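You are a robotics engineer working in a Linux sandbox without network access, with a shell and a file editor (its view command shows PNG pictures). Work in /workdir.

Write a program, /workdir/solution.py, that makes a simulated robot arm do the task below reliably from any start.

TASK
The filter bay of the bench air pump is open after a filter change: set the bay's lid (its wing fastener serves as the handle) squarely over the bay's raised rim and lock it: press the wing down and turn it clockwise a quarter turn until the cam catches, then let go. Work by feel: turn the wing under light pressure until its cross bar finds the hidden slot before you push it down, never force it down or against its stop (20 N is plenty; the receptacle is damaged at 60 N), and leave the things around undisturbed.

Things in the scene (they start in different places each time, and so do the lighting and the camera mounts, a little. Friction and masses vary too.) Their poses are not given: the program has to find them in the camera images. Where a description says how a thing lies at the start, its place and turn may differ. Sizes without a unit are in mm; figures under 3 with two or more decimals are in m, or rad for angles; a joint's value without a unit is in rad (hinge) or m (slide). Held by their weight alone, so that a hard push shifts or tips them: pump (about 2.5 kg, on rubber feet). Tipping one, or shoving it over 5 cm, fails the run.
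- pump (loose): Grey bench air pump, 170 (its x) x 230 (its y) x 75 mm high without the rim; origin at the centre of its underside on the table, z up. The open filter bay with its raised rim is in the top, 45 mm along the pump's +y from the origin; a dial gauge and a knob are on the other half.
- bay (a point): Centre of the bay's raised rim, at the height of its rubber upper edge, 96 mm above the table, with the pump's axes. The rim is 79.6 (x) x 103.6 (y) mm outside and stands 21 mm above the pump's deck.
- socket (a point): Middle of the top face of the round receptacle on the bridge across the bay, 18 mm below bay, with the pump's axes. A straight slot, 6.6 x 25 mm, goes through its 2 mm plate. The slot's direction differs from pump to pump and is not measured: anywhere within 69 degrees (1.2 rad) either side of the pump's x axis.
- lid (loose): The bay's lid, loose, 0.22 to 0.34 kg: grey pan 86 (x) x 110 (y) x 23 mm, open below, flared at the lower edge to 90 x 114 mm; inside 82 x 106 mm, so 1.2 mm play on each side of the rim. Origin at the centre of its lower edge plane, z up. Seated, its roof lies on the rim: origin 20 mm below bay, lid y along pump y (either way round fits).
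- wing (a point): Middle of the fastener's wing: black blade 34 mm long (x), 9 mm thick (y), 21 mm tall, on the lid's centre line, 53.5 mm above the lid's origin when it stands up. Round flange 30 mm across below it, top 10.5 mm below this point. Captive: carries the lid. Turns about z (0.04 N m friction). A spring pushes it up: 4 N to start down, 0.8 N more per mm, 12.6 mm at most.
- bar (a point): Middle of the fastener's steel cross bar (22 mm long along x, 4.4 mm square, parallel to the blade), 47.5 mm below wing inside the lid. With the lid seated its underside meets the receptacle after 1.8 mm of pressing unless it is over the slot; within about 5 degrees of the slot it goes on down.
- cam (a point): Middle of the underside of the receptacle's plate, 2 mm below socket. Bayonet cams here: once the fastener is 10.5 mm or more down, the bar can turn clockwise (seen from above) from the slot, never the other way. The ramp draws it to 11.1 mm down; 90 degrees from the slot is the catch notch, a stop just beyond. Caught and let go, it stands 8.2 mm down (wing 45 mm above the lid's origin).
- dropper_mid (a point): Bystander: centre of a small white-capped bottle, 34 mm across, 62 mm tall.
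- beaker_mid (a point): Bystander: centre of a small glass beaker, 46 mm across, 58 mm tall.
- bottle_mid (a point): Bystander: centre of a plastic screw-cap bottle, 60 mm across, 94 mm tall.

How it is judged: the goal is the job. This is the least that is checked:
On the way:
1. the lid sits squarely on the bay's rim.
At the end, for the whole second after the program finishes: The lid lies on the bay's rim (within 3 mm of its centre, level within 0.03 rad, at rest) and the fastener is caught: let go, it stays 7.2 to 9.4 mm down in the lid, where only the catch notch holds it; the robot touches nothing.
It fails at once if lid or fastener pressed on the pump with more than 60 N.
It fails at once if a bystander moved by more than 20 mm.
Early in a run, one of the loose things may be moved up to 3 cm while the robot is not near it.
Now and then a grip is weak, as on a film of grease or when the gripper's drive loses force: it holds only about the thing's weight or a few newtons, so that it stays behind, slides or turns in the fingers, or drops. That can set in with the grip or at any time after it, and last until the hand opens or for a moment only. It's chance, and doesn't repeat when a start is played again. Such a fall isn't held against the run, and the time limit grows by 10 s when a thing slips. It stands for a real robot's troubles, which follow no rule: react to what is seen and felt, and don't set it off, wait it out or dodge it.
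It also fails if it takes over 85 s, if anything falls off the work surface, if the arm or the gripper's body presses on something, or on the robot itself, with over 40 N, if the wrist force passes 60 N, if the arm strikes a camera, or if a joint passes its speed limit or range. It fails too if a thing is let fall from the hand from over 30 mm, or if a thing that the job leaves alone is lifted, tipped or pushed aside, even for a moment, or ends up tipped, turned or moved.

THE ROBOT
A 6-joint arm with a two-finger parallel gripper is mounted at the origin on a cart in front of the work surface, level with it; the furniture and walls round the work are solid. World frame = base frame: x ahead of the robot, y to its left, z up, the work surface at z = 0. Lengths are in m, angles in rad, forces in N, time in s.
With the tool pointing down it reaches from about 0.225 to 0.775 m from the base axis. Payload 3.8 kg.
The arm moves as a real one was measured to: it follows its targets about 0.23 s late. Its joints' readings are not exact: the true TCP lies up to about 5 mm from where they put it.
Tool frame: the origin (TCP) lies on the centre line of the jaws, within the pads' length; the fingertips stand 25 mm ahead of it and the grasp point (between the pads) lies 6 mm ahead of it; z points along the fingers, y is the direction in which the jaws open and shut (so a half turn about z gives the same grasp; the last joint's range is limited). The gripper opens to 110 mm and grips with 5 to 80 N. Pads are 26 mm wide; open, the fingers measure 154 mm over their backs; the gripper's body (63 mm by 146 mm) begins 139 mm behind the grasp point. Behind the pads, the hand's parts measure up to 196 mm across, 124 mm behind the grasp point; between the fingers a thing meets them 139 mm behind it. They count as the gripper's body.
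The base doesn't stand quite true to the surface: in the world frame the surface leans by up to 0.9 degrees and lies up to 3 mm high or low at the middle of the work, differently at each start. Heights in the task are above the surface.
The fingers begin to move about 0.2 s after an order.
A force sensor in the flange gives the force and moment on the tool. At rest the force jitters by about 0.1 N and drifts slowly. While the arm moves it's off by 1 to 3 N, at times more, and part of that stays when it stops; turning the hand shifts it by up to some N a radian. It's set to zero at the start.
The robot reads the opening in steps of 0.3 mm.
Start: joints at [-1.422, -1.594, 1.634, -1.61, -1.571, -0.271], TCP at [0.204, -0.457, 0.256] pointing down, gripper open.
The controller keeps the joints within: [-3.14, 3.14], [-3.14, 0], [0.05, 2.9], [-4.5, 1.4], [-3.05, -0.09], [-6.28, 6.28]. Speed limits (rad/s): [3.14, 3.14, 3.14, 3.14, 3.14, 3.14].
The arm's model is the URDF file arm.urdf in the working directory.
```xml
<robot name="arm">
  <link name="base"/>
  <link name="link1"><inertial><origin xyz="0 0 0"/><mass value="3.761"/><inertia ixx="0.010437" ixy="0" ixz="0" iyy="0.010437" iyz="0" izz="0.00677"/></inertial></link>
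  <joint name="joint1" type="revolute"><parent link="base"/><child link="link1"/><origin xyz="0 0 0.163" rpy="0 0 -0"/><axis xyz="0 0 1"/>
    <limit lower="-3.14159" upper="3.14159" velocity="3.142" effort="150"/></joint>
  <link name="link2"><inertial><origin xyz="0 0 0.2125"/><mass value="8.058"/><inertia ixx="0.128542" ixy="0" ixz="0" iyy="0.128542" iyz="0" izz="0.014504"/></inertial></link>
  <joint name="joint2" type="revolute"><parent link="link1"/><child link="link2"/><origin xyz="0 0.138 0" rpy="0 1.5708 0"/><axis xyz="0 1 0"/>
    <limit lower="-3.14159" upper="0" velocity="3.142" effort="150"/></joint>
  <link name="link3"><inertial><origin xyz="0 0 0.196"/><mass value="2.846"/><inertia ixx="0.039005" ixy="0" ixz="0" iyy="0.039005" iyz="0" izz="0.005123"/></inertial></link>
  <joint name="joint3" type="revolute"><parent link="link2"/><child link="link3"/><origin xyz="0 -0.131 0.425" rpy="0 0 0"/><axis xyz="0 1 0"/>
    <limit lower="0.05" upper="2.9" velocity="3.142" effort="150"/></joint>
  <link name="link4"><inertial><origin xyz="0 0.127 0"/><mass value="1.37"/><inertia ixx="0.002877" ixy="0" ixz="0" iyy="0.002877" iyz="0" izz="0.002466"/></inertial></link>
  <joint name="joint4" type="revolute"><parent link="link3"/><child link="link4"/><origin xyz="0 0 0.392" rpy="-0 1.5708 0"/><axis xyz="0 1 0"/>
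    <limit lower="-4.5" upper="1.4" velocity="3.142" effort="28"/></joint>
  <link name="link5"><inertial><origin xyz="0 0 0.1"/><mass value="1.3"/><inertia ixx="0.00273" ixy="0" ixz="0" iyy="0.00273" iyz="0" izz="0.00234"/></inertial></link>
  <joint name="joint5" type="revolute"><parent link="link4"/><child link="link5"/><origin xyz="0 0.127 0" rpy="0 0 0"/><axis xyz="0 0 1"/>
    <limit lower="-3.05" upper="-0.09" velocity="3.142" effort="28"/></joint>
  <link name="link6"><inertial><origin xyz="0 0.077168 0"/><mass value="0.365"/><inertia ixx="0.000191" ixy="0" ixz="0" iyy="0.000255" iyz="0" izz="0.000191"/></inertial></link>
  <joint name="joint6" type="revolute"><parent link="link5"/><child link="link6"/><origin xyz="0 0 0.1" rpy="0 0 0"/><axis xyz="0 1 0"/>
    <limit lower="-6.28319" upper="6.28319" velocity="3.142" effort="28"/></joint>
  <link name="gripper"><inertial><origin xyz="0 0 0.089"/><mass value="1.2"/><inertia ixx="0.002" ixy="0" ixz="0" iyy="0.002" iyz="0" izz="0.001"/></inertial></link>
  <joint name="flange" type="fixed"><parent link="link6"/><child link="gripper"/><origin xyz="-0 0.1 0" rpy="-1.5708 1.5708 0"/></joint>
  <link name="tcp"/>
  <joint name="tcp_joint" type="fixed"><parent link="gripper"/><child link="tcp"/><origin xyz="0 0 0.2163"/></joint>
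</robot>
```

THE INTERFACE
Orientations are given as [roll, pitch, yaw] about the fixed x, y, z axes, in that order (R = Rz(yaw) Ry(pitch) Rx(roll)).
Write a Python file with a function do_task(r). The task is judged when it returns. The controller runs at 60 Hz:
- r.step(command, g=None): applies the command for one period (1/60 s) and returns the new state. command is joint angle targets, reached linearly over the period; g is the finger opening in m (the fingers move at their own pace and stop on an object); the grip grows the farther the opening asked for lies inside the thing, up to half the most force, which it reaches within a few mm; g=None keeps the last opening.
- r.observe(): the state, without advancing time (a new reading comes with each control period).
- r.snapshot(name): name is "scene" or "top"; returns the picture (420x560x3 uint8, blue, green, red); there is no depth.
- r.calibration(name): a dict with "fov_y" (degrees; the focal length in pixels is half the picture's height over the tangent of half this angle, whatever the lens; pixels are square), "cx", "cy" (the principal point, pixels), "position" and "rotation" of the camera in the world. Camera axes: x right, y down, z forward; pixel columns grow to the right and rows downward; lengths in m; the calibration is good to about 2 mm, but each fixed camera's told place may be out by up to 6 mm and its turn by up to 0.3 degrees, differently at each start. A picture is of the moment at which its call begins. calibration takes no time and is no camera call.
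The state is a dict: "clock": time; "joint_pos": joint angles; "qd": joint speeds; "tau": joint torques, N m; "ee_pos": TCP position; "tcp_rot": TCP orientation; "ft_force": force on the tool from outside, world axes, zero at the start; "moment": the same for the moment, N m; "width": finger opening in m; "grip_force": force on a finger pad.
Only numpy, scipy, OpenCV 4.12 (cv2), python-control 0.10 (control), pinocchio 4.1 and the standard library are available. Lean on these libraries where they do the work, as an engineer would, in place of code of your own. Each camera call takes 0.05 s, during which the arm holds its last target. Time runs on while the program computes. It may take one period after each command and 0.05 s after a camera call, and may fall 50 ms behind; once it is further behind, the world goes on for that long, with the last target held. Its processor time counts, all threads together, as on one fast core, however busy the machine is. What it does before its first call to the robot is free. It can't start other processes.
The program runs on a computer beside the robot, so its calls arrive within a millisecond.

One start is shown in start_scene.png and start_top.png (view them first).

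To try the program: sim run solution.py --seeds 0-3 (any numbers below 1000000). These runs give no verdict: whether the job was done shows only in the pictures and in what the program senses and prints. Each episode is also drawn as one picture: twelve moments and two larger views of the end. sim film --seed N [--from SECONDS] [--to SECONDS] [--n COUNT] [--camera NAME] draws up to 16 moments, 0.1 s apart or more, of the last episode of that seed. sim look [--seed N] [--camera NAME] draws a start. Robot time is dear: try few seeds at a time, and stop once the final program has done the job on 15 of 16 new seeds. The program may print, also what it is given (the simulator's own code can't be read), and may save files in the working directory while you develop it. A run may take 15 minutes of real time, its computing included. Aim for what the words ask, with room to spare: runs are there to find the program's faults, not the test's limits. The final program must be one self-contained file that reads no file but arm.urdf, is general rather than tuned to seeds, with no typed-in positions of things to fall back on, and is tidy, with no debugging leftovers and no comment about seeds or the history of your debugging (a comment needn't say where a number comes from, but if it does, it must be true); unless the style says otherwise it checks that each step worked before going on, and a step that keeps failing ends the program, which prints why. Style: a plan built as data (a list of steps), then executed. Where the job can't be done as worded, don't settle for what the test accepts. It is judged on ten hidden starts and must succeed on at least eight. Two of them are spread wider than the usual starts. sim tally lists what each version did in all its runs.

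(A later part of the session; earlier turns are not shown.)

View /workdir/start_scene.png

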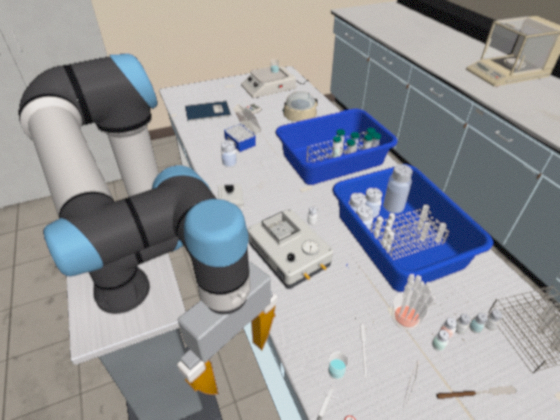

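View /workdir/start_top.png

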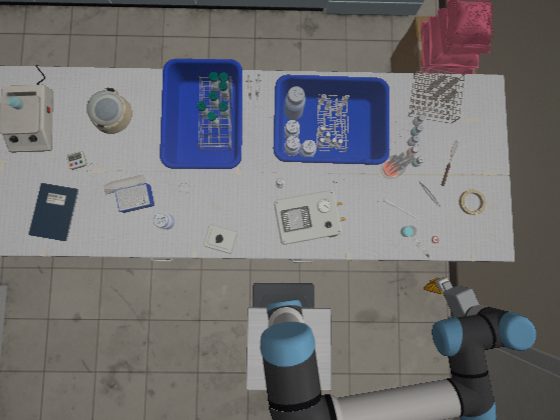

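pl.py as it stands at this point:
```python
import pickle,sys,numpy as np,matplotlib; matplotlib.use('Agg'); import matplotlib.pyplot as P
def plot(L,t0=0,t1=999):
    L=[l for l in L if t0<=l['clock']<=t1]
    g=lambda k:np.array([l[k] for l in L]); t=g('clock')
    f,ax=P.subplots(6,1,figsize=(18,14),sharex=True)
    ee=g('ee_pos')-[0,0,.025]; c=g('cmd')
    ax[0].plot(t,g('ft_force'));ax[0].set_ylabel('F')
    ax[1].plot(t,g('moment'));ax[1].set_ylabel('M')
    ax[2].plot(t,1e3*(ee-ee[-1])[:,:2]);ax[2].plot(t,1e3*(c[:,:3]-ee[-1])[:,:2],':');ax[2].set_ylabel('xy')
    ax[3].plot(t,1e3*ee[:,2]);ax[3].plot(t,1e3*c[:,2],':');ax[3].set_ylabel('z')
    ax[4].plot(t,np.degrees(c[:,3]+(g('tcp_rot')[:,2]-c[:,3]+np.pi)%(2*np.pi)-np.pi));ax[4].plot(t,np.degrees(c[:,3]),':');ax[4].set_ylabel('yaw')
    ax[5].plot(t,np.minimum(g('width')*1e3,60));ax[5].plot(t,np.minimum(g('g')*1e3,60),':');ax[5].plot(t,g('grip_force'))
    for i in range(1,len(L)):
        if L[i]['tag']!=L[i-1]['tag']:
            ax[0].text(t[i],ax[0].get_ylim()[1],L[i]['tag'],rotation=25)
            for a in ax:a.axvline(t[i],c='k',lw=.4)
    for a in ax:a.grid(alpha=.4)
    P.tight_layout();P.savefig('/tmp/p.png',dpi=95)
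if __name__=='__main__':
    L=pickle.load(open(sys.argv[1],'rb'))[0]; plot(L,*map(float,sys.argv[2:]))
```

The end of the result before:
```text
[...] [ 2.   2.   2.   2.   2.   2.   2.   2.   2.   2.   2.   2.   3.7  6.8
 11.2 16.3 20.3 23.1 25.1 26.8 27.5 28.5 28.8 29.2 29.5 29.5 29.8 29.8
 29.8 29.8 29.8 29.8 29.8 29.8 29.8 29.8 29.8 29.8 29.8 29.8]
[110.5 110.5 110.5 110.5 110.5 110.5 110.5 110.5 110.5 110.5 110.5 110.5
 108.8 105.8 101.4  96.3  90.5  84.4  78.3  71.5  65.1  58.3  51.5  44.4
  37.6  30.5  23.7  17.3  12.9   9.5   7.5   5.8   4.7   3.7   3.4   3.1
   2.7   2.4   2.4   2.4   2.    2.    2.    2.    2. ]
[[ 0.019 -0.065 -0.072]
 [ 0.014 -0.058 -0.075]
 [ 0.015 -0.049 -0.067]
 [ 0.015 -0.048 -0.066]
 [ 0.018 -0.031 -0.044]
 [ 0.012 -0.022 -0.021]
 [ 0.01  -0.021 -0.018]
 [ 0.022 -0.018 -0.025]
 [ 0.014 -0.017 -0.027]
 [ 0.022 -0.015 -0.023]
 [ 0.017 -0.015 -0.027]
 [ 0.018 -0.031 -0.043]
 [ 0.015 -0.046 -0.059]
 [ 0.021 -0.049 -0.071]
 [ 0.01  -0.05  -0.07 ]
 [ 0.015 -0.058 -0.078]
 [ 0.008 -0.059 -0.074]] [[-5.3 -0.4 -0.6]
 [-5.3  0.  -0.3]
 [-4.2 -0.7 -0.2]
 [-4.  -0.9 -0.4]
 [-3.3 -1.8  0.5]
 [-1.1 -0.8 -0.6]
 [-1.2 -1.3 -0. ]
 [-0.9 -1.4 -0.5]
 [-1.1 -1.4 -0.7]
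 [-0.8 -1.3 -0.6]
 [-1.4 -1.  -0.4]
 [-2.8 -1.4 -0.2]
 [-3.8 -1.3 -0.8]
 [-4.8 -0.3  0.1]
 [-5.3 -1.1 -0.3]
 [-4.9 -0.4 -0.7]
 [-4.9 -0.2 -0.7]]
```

```bash
cd /workdir; cat > parts/arm.py <<'E'
# ---------------------------------------------------------------- arm

DT = 1 / 60
TIP = 0.025          # fingertips ahead of the TCP
LEAD = 0.115         # the slowest part of the arm's lag, which the targets anticipate
LEVER = 0.28         # moment per newton of side force on the fingertips
SHUT, SQUEEZE = 0.002, 0.0


class Arm:
    """The arm, hand pointing down. A pose is (x, y, z, yaw) of the fingertips; the pads lie along yaw."""

    def __init__(self, r):
        self.r = r
        self.model = pin.buildModelFromUrdf("arm.urdf")
        self.data = self.model.createData()
        self.frame = self.model.getFrameId("tcp")
        self.state = r.observe()
        self.q = np.array(self.state["joint_pos"])
        self.target = np.array([*self.state["ee_pos"] - TIP * UP, self.state["tcp_rot"][2]])
        self.opening = None
        self.wrenches = deque([np.zeros(6)], maxlen=10)
        self.zero = np.zeros(6)

    @property
    def pose(self):
        yaw = nearest(self.state["tcp_rot"][2], self.target[3], 2 * np.pi)
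        return np.array([*self.state["ee_pos"] - TIP * UP, yaw])

    @property
    def width(self):
        return self.state["width"]

    def wrench(self, samples):
        return np.mean(list(self.wrenches)[-samples:], axis=0) - self.zero

    @property
    def pressure(self):
        """How hard the hand presses down."""
        return self.wrench(3)[2]

    @property
    def side_force(self):
        """Level force on the fingertips, from the moment, which is far steadier than the force."""
        w = self.wrench(1)
        return np.array([-w[4], w[3], 0.0]) / LEVER

    @property
    def torque(self):
        return self.wrench(3)[5]

    def send(self, pose):
        """Aim at the pose for one period."""
        self.target = np.array(pose, dtype=float)
        goal = pin.SE3(pin.rpy.rpyToMatrix(np.pi, 0.0, self.target[3]), self.target[:3] + TIP * UP)
        before = self.q
        for _ in range(2):
            pin.framesForwardKinematics(self.model, self.data, self.q)
            error = pin.log6(self.data.oMf[self.frame].actInv(goal)).vector
            jacobian = pin.computeFrameJacobian(self.model, self.data, self.q, self.frame)
            self.q = self.q + np.linalg.solve(jacobian, error)
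        self.state = self.r.step(self.q + LEAD * (self.q - before) / DT, self.opening)
        self.wrenches.append(np.concatenate([self.state["ft_force"], self.state["moment"]]))

    def wait(self, seconds):
        for _ in range(round(seconds / DT)):
            self.send(self.target)

    def tare(self, settle=0.25):
        self.wait(settle + self.wrenches.maxlen * DT)
        self.zero = np.mean(self.wrenches, axis=0)

    def follow(self, path, seconds, stop=None):
        """Run through path(0..1) with least jerk; true if stop() cut it short."""
        for t in np.linspace(0, 1, int(seconds / DT) + 2)[1:]:
            self.send(path(t ** 3 * (10 - 15 * t + 6 * t * t)))
            if stop and stop():
                return True
        return False

    def goal(self, xy=None, z=None, yaw=None):
        x, y = self.target[:2] if xy is None else xy
        return np.array([x, y, self.target[2] if z is None else z, self.target[3] if yaw is None else yaw])

    @staticmethod
    def duration(distance, angle, pace):
        return max(0.15, 2.0 * np.sqrt(distance), 0.85 * np.sqrt(angle), 0.8 * angle) / pace

    def move(self, pace=1.0, stop=None, **where):
        """Move in a straight line."""
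        start, step = self.target, self.goal(**where) - self.target
        seconds = self.duration(np.linalg.norm(step[:3]), abs(step[3]), pace)
        return self.follow(lambda s: start + s * step, seconds, stop)

    def swing(self, pace=1.0, stop=None, **where):
        """Move on an arc round the base."""
        def polar(p):
            return np.array([np.hypot(p[0], p[1]), np.arctan2(p[1], p[0]), p[2], p[3]])

        def path(s):
            radius, bearing, z, yaw = start + s * step
            return [radius * np.cos(bearing), radius * np.sin(bearing), z, yaw]

        goal = self.goal(**where)
        start, step = polar(self.target), polar(goal) - polar(self.target)
        angle = max(abs(step[3] - step[1]), 1.3 * abs(step[1]))
        return self.follow(path, self.duration(np.linalg.norm((goal - self.target)[:3]), angle, pace), stop)

    def glide(self, velocity, seconds, stop=None, give=False):
        """Move at velocity (a vector, or a function giving one) until stop(); true if it stopped so.

        With `give`, the hand yields to side forces.
        """
        for _ in range(max(1, round(seconds / DT))):
            v = np.array(velocity() if callable(velocity) else velocity, dtype=float)
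            if give:
                side = self.side_force
                v[:3] += np.clip(0.0007 * (side - np.clip(side, -1.5, 1.5)), -0.006, 0.006)
            self.send(self.target + v * DT)
            if stop and stop():
                return True
        return False

    def touch(self, direction, speed, reach, force):
        """Advance until something pushes back, and draw back a little. The place of contact, or None."""
        def touching():
            return (self.pressure if direction[2] else -self.side_force @ direction) > force

        velocity = np.append(direction * speed, 0.0)
        self.glide(velocity, 0.15, lambda: False)
        if not self.glide(velocity, reach / speed, touching):
            return None
        contact = self.pose[:3]
        self.glide(-2 * velocity, 0.12)
        return contact

    def fingers(self, opening, speed=None):
        """Open or shut the fingers, at `speed` if given, and wait until they stand still."""
        if speed:
            for self.opening in np.linspace(self.width, opening, int(abs(self.width - opening) / speed / DT) + 2):
                self.send(self.target)
        self.opening = opening
        self.wait(0.3)
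        for _ in range(15):
            before = self.width
            self.wait(0.07)
            if abs(self.width - before) < 0.0002:
                return


E
cat > parts/task.py <<'E'
# ---------------------------------------------------------------- the job

LOOKOUT = dict(xy=(0.27, 0.10), z=0.20)        # the arm hides nothing of the bench from here
TRAVEL_Z = 0.15
ALL_HEADINGS = np.radians(np.arange(0, 180, 10))
BAY_ROOM = (0.023, 0.040)                      # the shut fingers' travel from the bay's centre to its walls
SLOT_RANGE = 1.2
PLATE_DEPTH, TURN_DEPTH, CAUGHT_DEPTH = 0.0018, 0.0114, 0.0082
MAX_PRESSURE = 20.0


@dataclass
class Job:
    """What is known so far. Sightings are in the top camera's terms, the rest in the arm's."""
    arm: Arm
    bay: Sighting = None
    lid: Sighting = None
    wing_yaw: float = None
    camera_error: np.ndarray = None    # add to a sighting's place to get the arm's
    table_z: float = None              # under the bay
    lid_z: float = None                # of the lid's lower edge where it lies
    lid_in_hand: float = None          # the lid's heading less the hand's
    seat_z: float = None               # of the fingertips, lid seated and wing up
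    slot_yaw: float = None

    @property
    def bay_xy(self):
        return self.bay.xy + self.camera_error


def go_to_lookout(arm):
    if arm.target[2] < TRAVEL_Z:
        arm.move(z=TRAVEL_Z)
    arm.swing(**LOOKOUT, yaw=nearest(np.pi / 2, arm.target[3]))
    arm.wait(0.1)


def see_bay(top):
    bay = fit_bay(top, spot_bay(top))
    if bay.quality < 0.75:
        raise StepFailed("the bay is not to be seen")
    return bay


def find_bay(job):
    job.arm.opening = SHUT
    go_to_lookout(job.arm)
    job.bay = see_bay(View(job.arm.r, "top"))


def feel_bay(job):
    """Touch the receptacle and the bay's four walls from inside with the shut fingers."""
    arm, bay = job.arm, job.bay
    arm.swing(xy=bay.xy, z=RIM_Z + 0.035, yaw=nearest(bay.yaw, arm.target[3]))
    arm.move(z=RIM_Z + 0.012)
    arm.tare(0.1)
    floor = arm.touch(-UP, 0.018, 0.016, 2.0)
    if floor is None:
        floor = arm.touch(-UP, 0.012, 0.028, 2.0)
    if floor is None or abs(floor[2] - SOCKET_Z) > 0.012:
        raise StepFailed("the fingers did not meet the receptacle", "find bay")
    arm.move(z=floor[2] + 0.005)
    centre = arm.target[:3].copy()
    for axis, room in zip((heading(bay.yaw), heading(bay.yaw + np.pi / 2)), BAY_ROOM):
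        arm.move(xy=(centre + axis * (room - 0.019))[:2])
        arm.tare(0.1)
        first = arm.touch(axis, 0.012, 0.045, 1.0)
        if first is None:
            raise StepFailed("a wall of the bay was not felt", "find bay")
        arm.move(xy=(first - axis * (2 * room - 0.008))[:2])
        arm.tare(0.1)
        second = arm.touch(-axis, 0.012, 0.018, 1.0)
        if second is None:
            raise StepFailed("a wall of the bay was not felt", "find bay")
        centre += axis * (((first + second) / 2 - centre) @ axis)
        note("span", (first - second) @ axis)
    arm.move(xy=centre[:2])
    job.camera_error, job.table_z = centre[:2] - bay.xy, floor[2] - SOCKET_Z
    note("error", job.camera_error, job.table_z)


def find_lid(job):
    arm = job.arm
    go_to_lookout(arm)
    top, scene = View(arm.r, "top"), View(arm.r, "scene")
    bay = see_bay(top)
    note("bay moved", bay.xy - job.bay.xy, bay.yaw - job.bay.yaw)
    job.bay = bay
    for xy in spot_wings(top, bay)[0][:3]:
        wing = fit_wing(top, xy, 0.0, ALL_HEADINGS)
        lid = fit_lid(top, wing.xy, 0.0, ALL_HEADINGS)
        if wing.quality > 0.93 and lid.quality > 0.5:
            break
    else:
        raise StepFailed("the lid is not to be seen")
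    side = fit_wing(scene, darkest_near(scene, wing.xy, FLANGE_Z), 0.0, ALL_HEADINGS)
    gap = nearest(side.yaw - wing.yaw, 0.0)
    note("lid", wing, lid, side)
    job.wing_yaw = wing.yaw + (0.6 * gap if side.quality > 0.97 and abs(gap) < 0.3 else 0.0)
    job.lid = lid._replace(xy=wing.xy)
    job.lid_z = job.table_z


def centre_lid(job):
    """Feel the roof's height, then pinch the blade end to end, which centres it under the hand."""
    arm = job.arm
    arm.opening = 0.058
    xy = job.lid.xy + job.camera_error
    arm.swing(xy=xy, z=TRAVEL_Z, yaw=nearest(job.wing_yaw + np.pi / 2, arm.target[3]))
    arm.move(z=job.lid_z + ROOF_Z + 0.014)
    arm.tare(0.1)
    roof = arm.touch(-UP, 0.012, 0.028, 2.0)
    if roof is None:
        raise StepFailed("the lid's roof was not felt", "find lid")
    note("roof", roof[2] - ROOF_Z - job.table_z)
    job.lid_z = roof[2] - ROOF_Z
    arm.move(z=job.lid_z + FLANGE_Z + 0.001)
    arm.fingers(2 * BLADE_HALF[0] - 0.0015, speed=0.05)
    note("ends", arm.width, arm.state["grip_force"])
    if arm.state["grip_force"] < 0.5:
        raise StepFailed("the blade is not between the fingers", "find lid")


def grip_wing(job):
    arm = job.arm
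    arm.fingers(0.052)
    square = arm.target[3] + np.array([-np.pi / 2, np.pi / 2])
    arm.move(yaw=square[np.argmin(abs(square - np.pi / 2))])
    arm.fingers(0.024)
    arm.fingers(SQUEEZE, speed=0.04)
    note("grip", arm.width, arm.state["grip_force"])
    if not holding(arm):
        raise StepFailed("the grip missed the blade", "find lid")
    scene = View(arm.r, "scene")
    hand = [place(rectangle([0.018, 0.016]), arm.target[:2], arm.target[3], job.lid_z + FLANGE_Z),
            place(rectangle([0.024, 0.040]), arm.target[:2], arm.target[3], job.lid_z + 0.15)]
    seen = fit_lid(scene, arm.target[:2], job.lid_z, [job.lid.yaw], [np.vstack(hand)])
    note("in hand", seen, seen.yaw - job.lid.yaw, seen.xy - arm.target[:2])
    job.lid_in_hand = (seen.yaw if seen.quality > 0.7 else job.lid.yaw) - arm.target[3]


def holding(arm):
    return abs(arm.width - 2 * BLADE_HALF[1]) < 0.003


def carry_lid(job):
    arm = job.arm
    grip = arm.target[2] - job.lid_z
    job.seat_z = job.table_z + SEATED_Z + grip

    def lost():
        return not holding(arm)

    yaw = nearest(job.bay.yaw - job.lid_in_hand, arm.target[3])
    if (arm.move(z=job.seat_z + 0.040, pace=0.7, stop=lost)
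            or arm.move(xy=job.bay_xy, yaw=yaw, pace=0.7, stop=lost)):
        raise StepFailed("the lid slipped out of the fingers", "find lid")


def seat_lid(job):
    arm = job.arm
    arm.move(z=job.seat_z + 0.025)
    arm.tare()
    arm.glide([0, 0, -0.012, 0], 0.021 / 0.012, lambda: arm.pressure > 5.0, give=True)
    arm.glide([0, 0, -0.005, 0], 0.009 / 0.005, lambda: arm.pressure > 5.0, give=True)
    note("seat", arm.pose[2] - job.seat_z, arm.target[:2] - job.bay_xy)
    if abs(arm.pose[2] - job.seat_z) > 0.003:
        raise StepFailed("the lid did not go down over the rim")
    job.seat_z = arm.pose[2]


def find_slot(job):
    arm = job.arm
    middle = nearest(job.bay.yaw, arm.target[3])
    arm.move(yaw=middle + SLOT_RANGE + 0.15)
    arm.wait(0.2)
    arm.glide([0, 0, -0.003, 0], 2, lambda: arm.pressure > 12.0)
    arm.wait(0.3)
    plate = arm.pose[2]
    level = arm.pressure

    def sweep():
        return [0, 0, 0.0001 * (arm.pressure - 13.0), -0.35]

    if not arm.glide(sweep, (2 * SLOT_RANGE + 0.3) / 0.35, lambda: arm.pressure < 10.0, give=True):
        raise StepFailed("the slot was not found")
    job.slot_yaw = arm.pose[3] - 0.06
    note("slot", job.slot_yaw - middle, plate - job.seat_z, level)
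    arm.move(yaw=job.slot_yaw)
    job.seat_z = plate + PLATE_DEPTH


def press_wing(job):
    arm = job.arm
    if not arm.glide([0, 0, -0.006, 0], 3, lambda: arm.pose[2] < job.seat_z - TURN_DEPTH + 0.0006 or arm.pressure > MAX_PRESSURE, give=True):
        raise StepFailed("down")
    arm.wait(0.3)
    note("down", job.seat_z - arm.pose[2], arm.pressure)


def turn_wing(job):
    arm = job.arm
    rest = arm.torque
    arm.glide([0, 0, 0, -0.7], 1.3 / 0.7, lambda: arm.torque - rest > 0.4, give=True)
    arm.glide([0, 0, 0, -0.2], 0.55 / 0.2, lambda: arm.torque - rest > 0.3, give=True)
    note("turned", np.degrees(job.slot_yaw - arm.pose[3]))
    arm.move(yaw=arm.pose[3] + 0.04)
    arm.glide([0, 0, 0.004, 0], 2, lambda: arm.pressure < 3)
    note("up", job.seat_z - arm.pose[2])


def let_go(job):
    arm = job.arm
    arm.fingers(0.014)
    arm.move(z=job.seat_z + 0.002)
    arm.tare()
    flange = arm.touch(-UP, 0.01, 0.016, 2.0)
    note("flange", job.seat_z - flange[2])
    arm.opening = 0.03
    arm.move(z=job.seat_z + 0.06)
    arm.wait(0.3)


PLAN = [
    ("find bay", find_bay),
    ("feel bay", feel_bay),
    ("find lid", find_lid),
    ("centre lid", centre_lid),
    ("grip wing", grip_wing),
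    ("carry lid", carry_lid),
    ("seat lid", seat_lid),
    ("find slot", find_slot),
    ("press wing", press_wing),
    ("turn wing", turn_wing),
    ("let go", let_go),
]


def do_task(r):
    job = Job(Arm(r))
    for name, step in PLAN:
        try:
            step(job)
        except StepFailed as e:
            print(name, e)
            return
E
cat > parts/dev.py <<'E'


import pickle, time
LOG, PICS, TAG, NOW = [], [], [''], [0]
def note(*a):
    with np.printoptions(precision=4, suppress=True):
        print('%.1f' % NOW[0], *[round(float(x), 4) if isinstance(x, (float, np.floating)) else (np.r_[x.xy, x.yaw, x.quality] if isinstance(x, Sighting) else x) for x in a])
_send = Arm.send
def send(self, pose):
    _send(self, pose); NOW[0] = self.state['clock']
    LOG.append(dict(self.state, cmd=self.target, g=self.opening or 0, tag=TAG[0], zero=self.zero))
Arm.send = send
_vi = View.__init__
def vi(self, r, name, *a, **k):
    _vi(self, r, name, *a, **k); PICS.append((NOW[0], name, self.image, r.calibration(name)))
View.__init__ = vi
def _wrap(n, f):
    def g(job):
        TAG[0] = n
        return f(job)
    return g
PLAN[:] = [(s[0], _wrap(s[0], s[1]), *s[2:]) for s in PLAN]
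_do = do_task
def do_task(r):
    key = '%05d' % (r.calibration('top')['position'][0] * 1e7 % 1e5)
    print('key', key)
    try:
        _do(r)
    finally:
        pickle.dump((LOG, PICS), open('data/r_%s.pkl' % key, 'wb'))
E
cat > mk.sh <<'E'
cat parts/head.py parts/vision.py parts/arm.py parts/task.py parts/dev.py > dev.py
E
sh mk.sh; sim run dev.py --seeds 0-1
```

```text
seed 0: ran (46.81 s, 0.41 s of it while the program computed)
  peaks (forces smoothed over 0.04 s; joint_speed as a share of its limit): {'wrist_N': 13.0, 'joint_speed': 0.72}
  printed:
    key 00257
    10.1 span 0.0461
    13.3 span 0.0762
    13.7 error [-0.0019 -0.0049] 0.0018
    16.0 bay moved [ 0. -0.] 0.0
    16.0 lid [0.6048 0.3232 2.0654 0.984 ] [0.6054 0.3244 1.7724 0.8746] [0.6102 0.3526 1.1885 0.8584]
    19.7 roof 0.0038
    20.9 ends 0.0325 5.2922
    24.3 grip 0.0068 39.9736
    24.3 in hand [0.6028 0.3284 1.7344 0.9633] -0.038 [-0.0002  0.01  ]
    30.7 seat -0.0 [-0. -0.]
    34.1 slot 0.8565 -0.0021 14.4145
    36.2 down 0.0115 16.1756
    40.9 turned 104.4341
    42.2 up 0.0078
    44.6 flange 0.0087
seed 1: ran (46.62 s, 0.38 s of it while the program computed)
  peaks (forces smoothed over 0.04 s; joint_speed as a share of its limit): {'wrist_N': 13.44, 'joint_speed': 0.84}
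  printed:
    key 67078
    9.9 span 0.0461
    12.6 span 0.0765
    13.0 error [ 0.0069 -0.0093] 0.0012
    14.7 bay moved [-0.  0.] -0.0002
    14.7 lid [ 0.4999 -0.2162  2.6009  0.9864] [ 0.5005 -0.2171  2.9756  0.8763] [ 0.5067 -0.2233  2.5916  0.9964]
    18.7 roof -0.0002
    20.0 ends 0.0325 5.5399
    23.3 grip 0.0068 39.9972
    23.3 in hand [ 0.5094 -0.2208  2.974   0.9372] -0.0016 [0.0025 0.0046]
    29.5 seat -0.0001 [-0.  0.]
    34.0 slot 0.6988 -0.0021 15.0895
    36.1 down 0.0115 16.6832
    40.7 turned 104.432
    42.1 up 0.0078
    44.4 flange 0.0087
seed 0 drawn, picture: /workdir/pics/film_15_0.png
seed 1 drawn, picture: /workdir/pics/film_15_1.png
2 run
```

```bash
cd /workdir; python3 pl.py data/r_00257.pkl 27 47; cp /tmp/p.png /tmp/p1.png;  python3 pl.py data/r_00257.pkl 4 28
```

View /tmp/p1.png

View /tmp/p.png

View /workdir/pics/film_15_0.png

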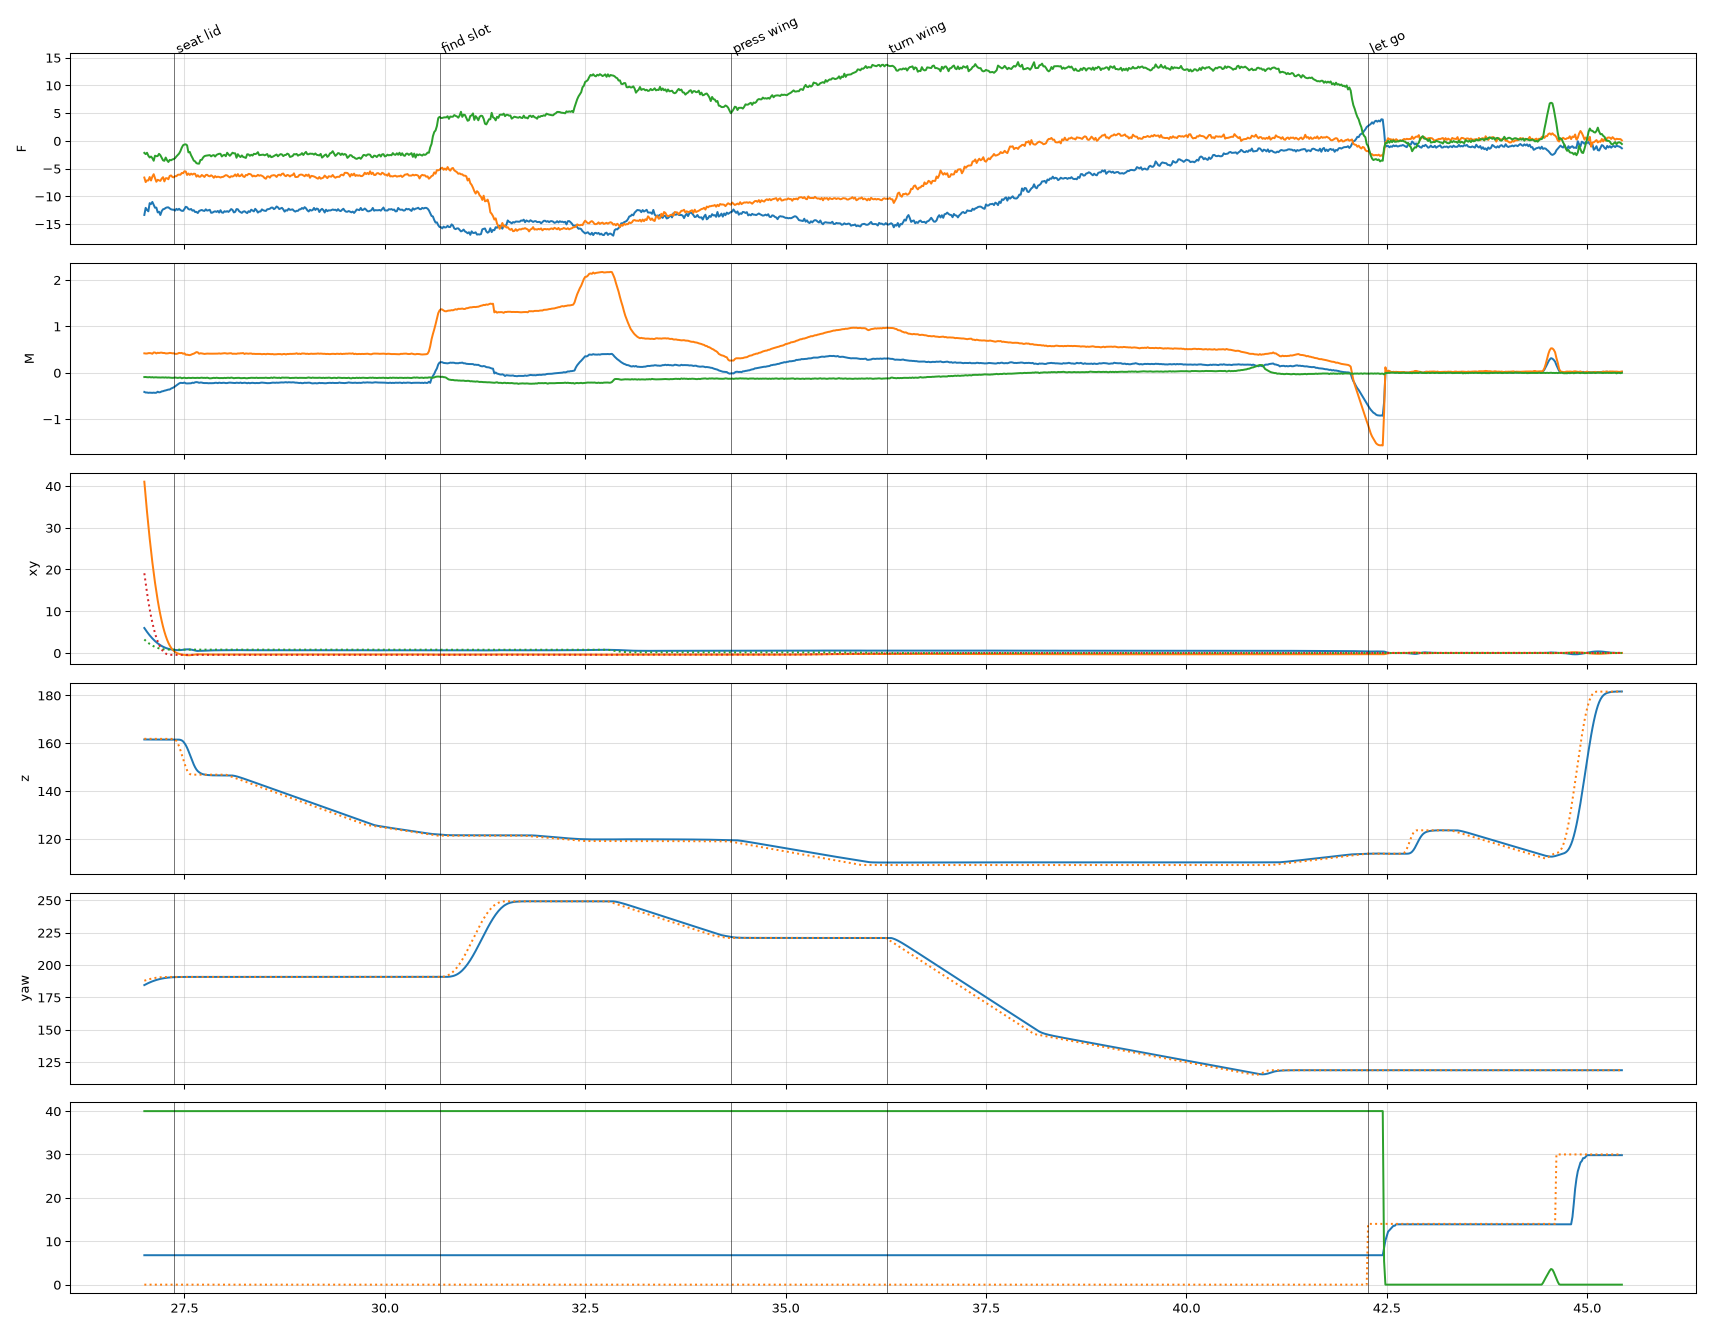

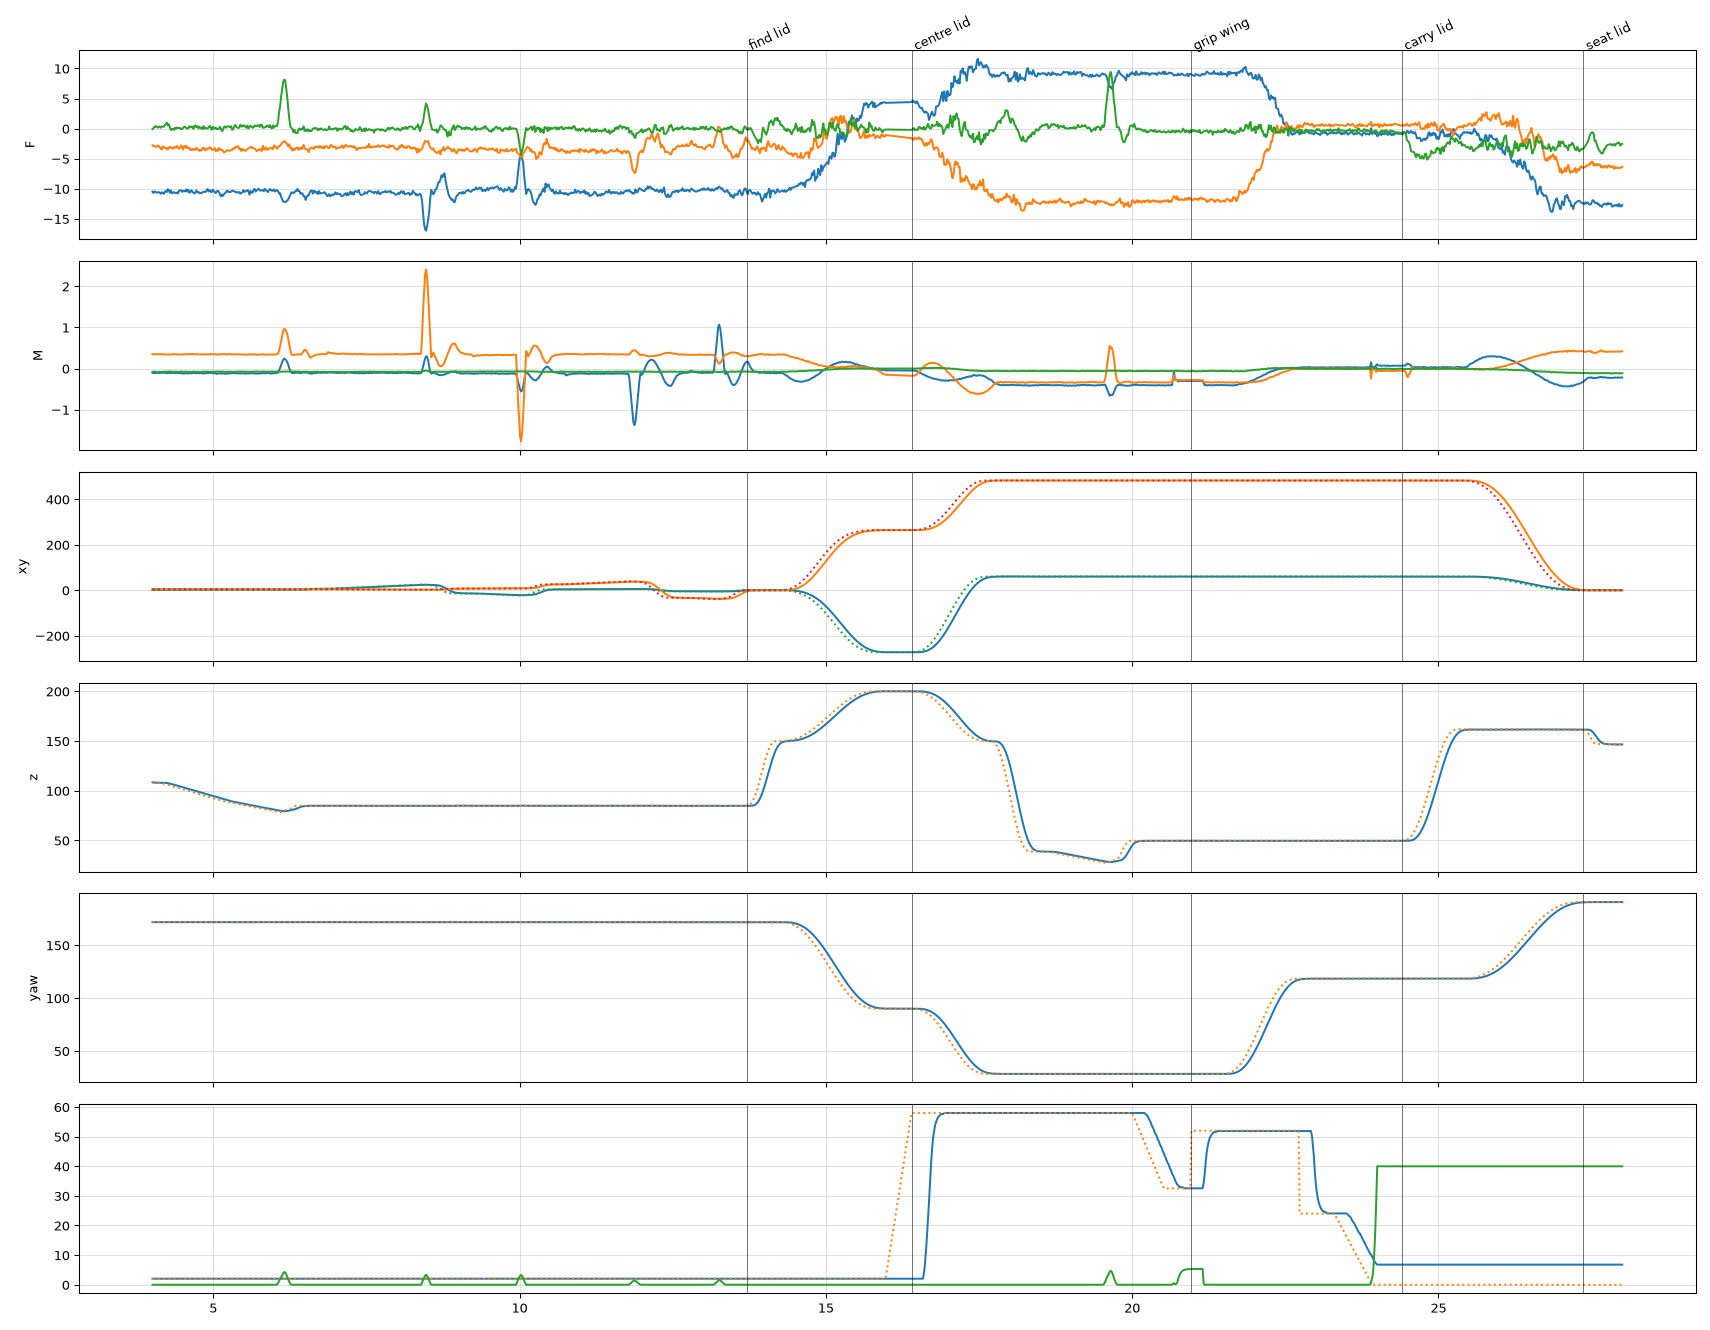

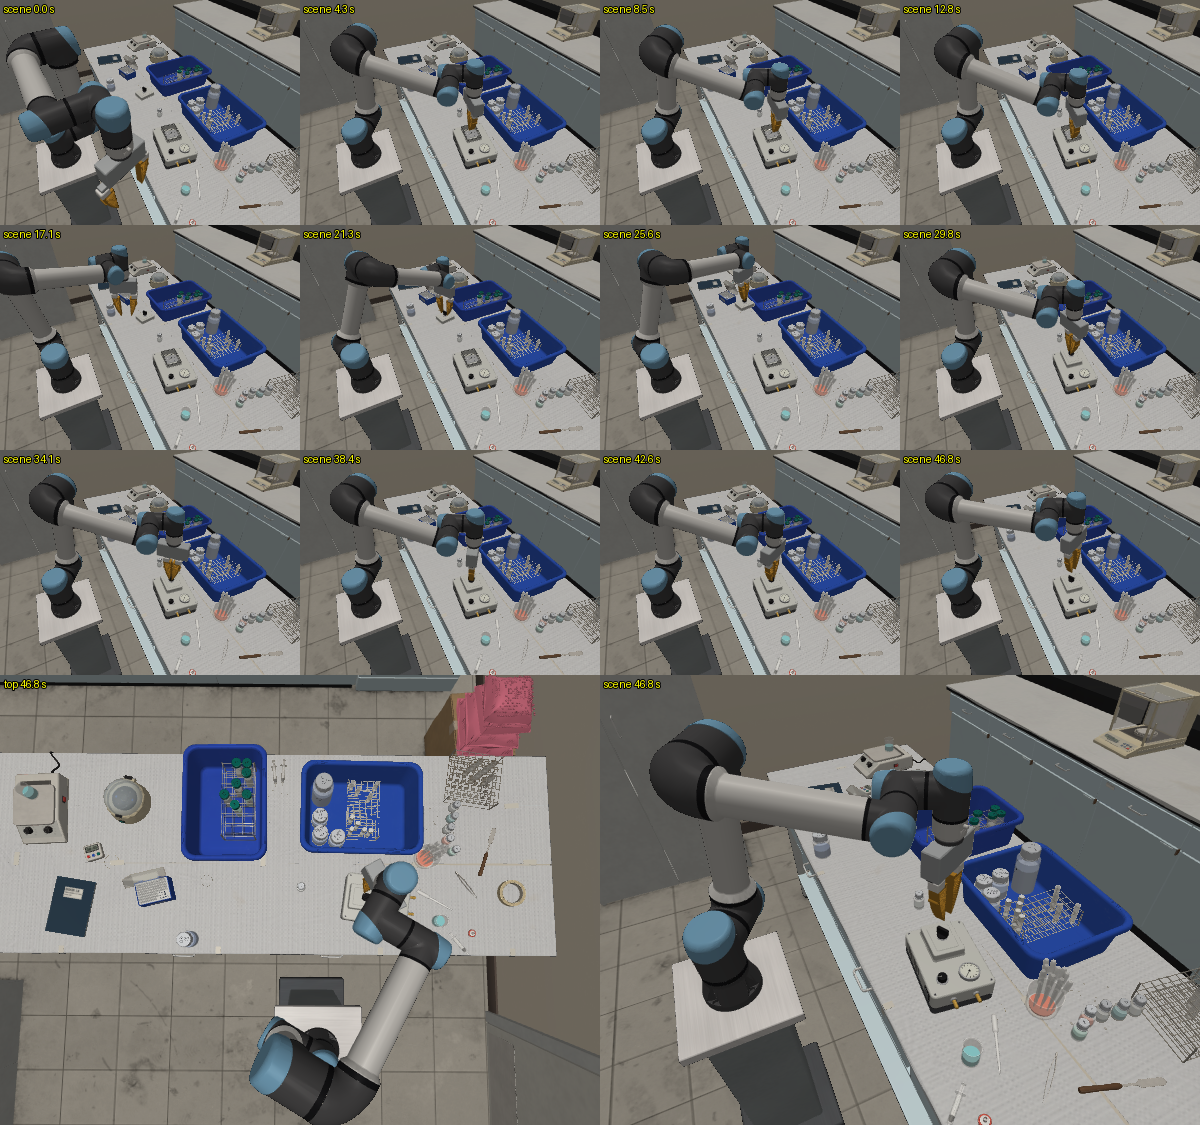

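```bash
cd /workdir; cat parts/head.py parts/vision.py > e2.py; cat >> e2.py <<'E'
def do_task(r):
    q=r.observe()['joint_pos']; prev=None; out=[]
    while r.observe()['clock']<9:
        im=r.snapshot('top').astype(float).mean(2)[150:270,150:400]
        if prev is not None:
            n=(abs(im-prev)>30).sum()
            if n>8: out.append((round(r.observe()['clock'],2),int(n)))
        prev=im
        for i in range(9): r.step(q)
    print(out)
E
sim run e2.py --seeds 0-7 | grep -v -e peaks -e printed
cat parts/head.py parts/vision.py parts/arm.py parts/task.py > e3.py; cat >> e3.py <<'E'
def probe_slot(job):
    arm=job.arm
    arm.move(z=job.seat_z-0.005,pace=.3); arm.wait(.3)
    for s in (-1,1):
        t0=arm.torque
        arm.glide([0,0,0,s*.08],5,lambda:-s*(arm.torque-t0)>.2); print('edge',np.degrees(arm.pose[3]-job.slot_yaw))
        arm.move(yaw=job.slot_yaw-.07); arm.wait(.3)
def turn_wing(job):
    arm=job.arm
    arm.move(yaw=job.slot_yaw-1.5,pace=.6); arm.wait(.3);t0=arm.torque
    arm.glide([0,0,0,-.08],6,lambda:(arm.torque-t0)>.2); print('stop',np.degrees(arm.pose[3]-job.slot_yaw))
    arm.move(yaw=arm.pose[3]+.1); arm.glide([0, 0, 0.004, 0], 2, lambda: arm.pressure < 7);note("up", job.seat_z - arm.pose[2]); arm.wait(.3); c=arm.target[3]
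    for s in (-1,1):
        t0=arm.torque
        arm.glide([0,0,0,s*.08],3,lambda:-s*(arm.torque-t0)>.2); print('notch',np.degrees(arm.pose[3]-job.slot_yaw))
        arm.move(yaw=c); arm.wait(.3)
PLAN[8:10]=[('probe',probe_slot),PLAN[8],('turn',turn_wing)]
E
cat parts/dev.py >> e3.py; sim run e3.py --seeds 3
```

```text
seed 0: ran (10.3 s)
    []
seed 1: ran (10.3 s)
    []
seed 2: ran (10.3 s)
    []
seed 3: ran (10.3 s)
    []
seed 4: ran (10.3 s)
    []
seed 5: ran (10.3 s)
    []
seed 6: ran (10.3 s)
    []
seed 7: ran (10.3 s)
    []
seed 0 drawn, picture: /workdir/pics/film_23_0.png
seed 1 drawn, picture: /workdir/pics/film_23_1.png
seed 2 drawn, picture: /workdir/pics/film_23_2.png
seed 3 drawn, picture: /workdir/pics/film_23_3.png
seed 4 drawn, picture: /workdir/pics/film_23_4.png
seed 5 drawn, picture: /workdir/pics/film_23_5.png
seed 6 drawn, picture: /workdir/pics/film_23_6.png
seed 7 drawn, picture: /workdir/pics/film_23_7.png
8 run
seed 3: ran (66.91 s, 0.41 s of it while the program computed)
  peaks (forces smoothed over 0.04 s; joint_speed as a share of its limit): {'wrist_N': 13.77, 'joint_speed': 0.82}
  printed:
    key 99417
    10.3 span 0.046
    14.2 span 0.076
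    14.5 error [0.0028 0.003 ] -0.0024
    16.3 bay moved [-0. -0.] 0.0001
    16.3 lid [ 0.5811 -0.2984  0.7559  0.9854] [ 0.5822 -0.2997  1.0592  0.8812] [ 0.579  -0.2958  0.7468  0.9964]
    20.5 roof 0.0002
    21.8 ends 0.0325 5.4915
    25.1 grip 0.0068 39.9962
    25.1 in hand [ 0.5844 -0.292   1.0685  0.9427] 0.0093 [0.0005 0.0034]
    31.4 seat 0.0006 [-0.0001  0.    ]
    38.3 slot -0.1586 -0.0022 15.0646
    edge -17.890751235905558
    edge 5.397953228092705
    48.4 down 0.0115 15.2275
    stop -106.5040870722254
    56.5 up 0.008
    notch -105.68113303034445
    notch -87.5374021088461
    64.7 flange 0.0088
seed 3 drawn, picture: /workdir/pics/film_24_3.png
1 run
```

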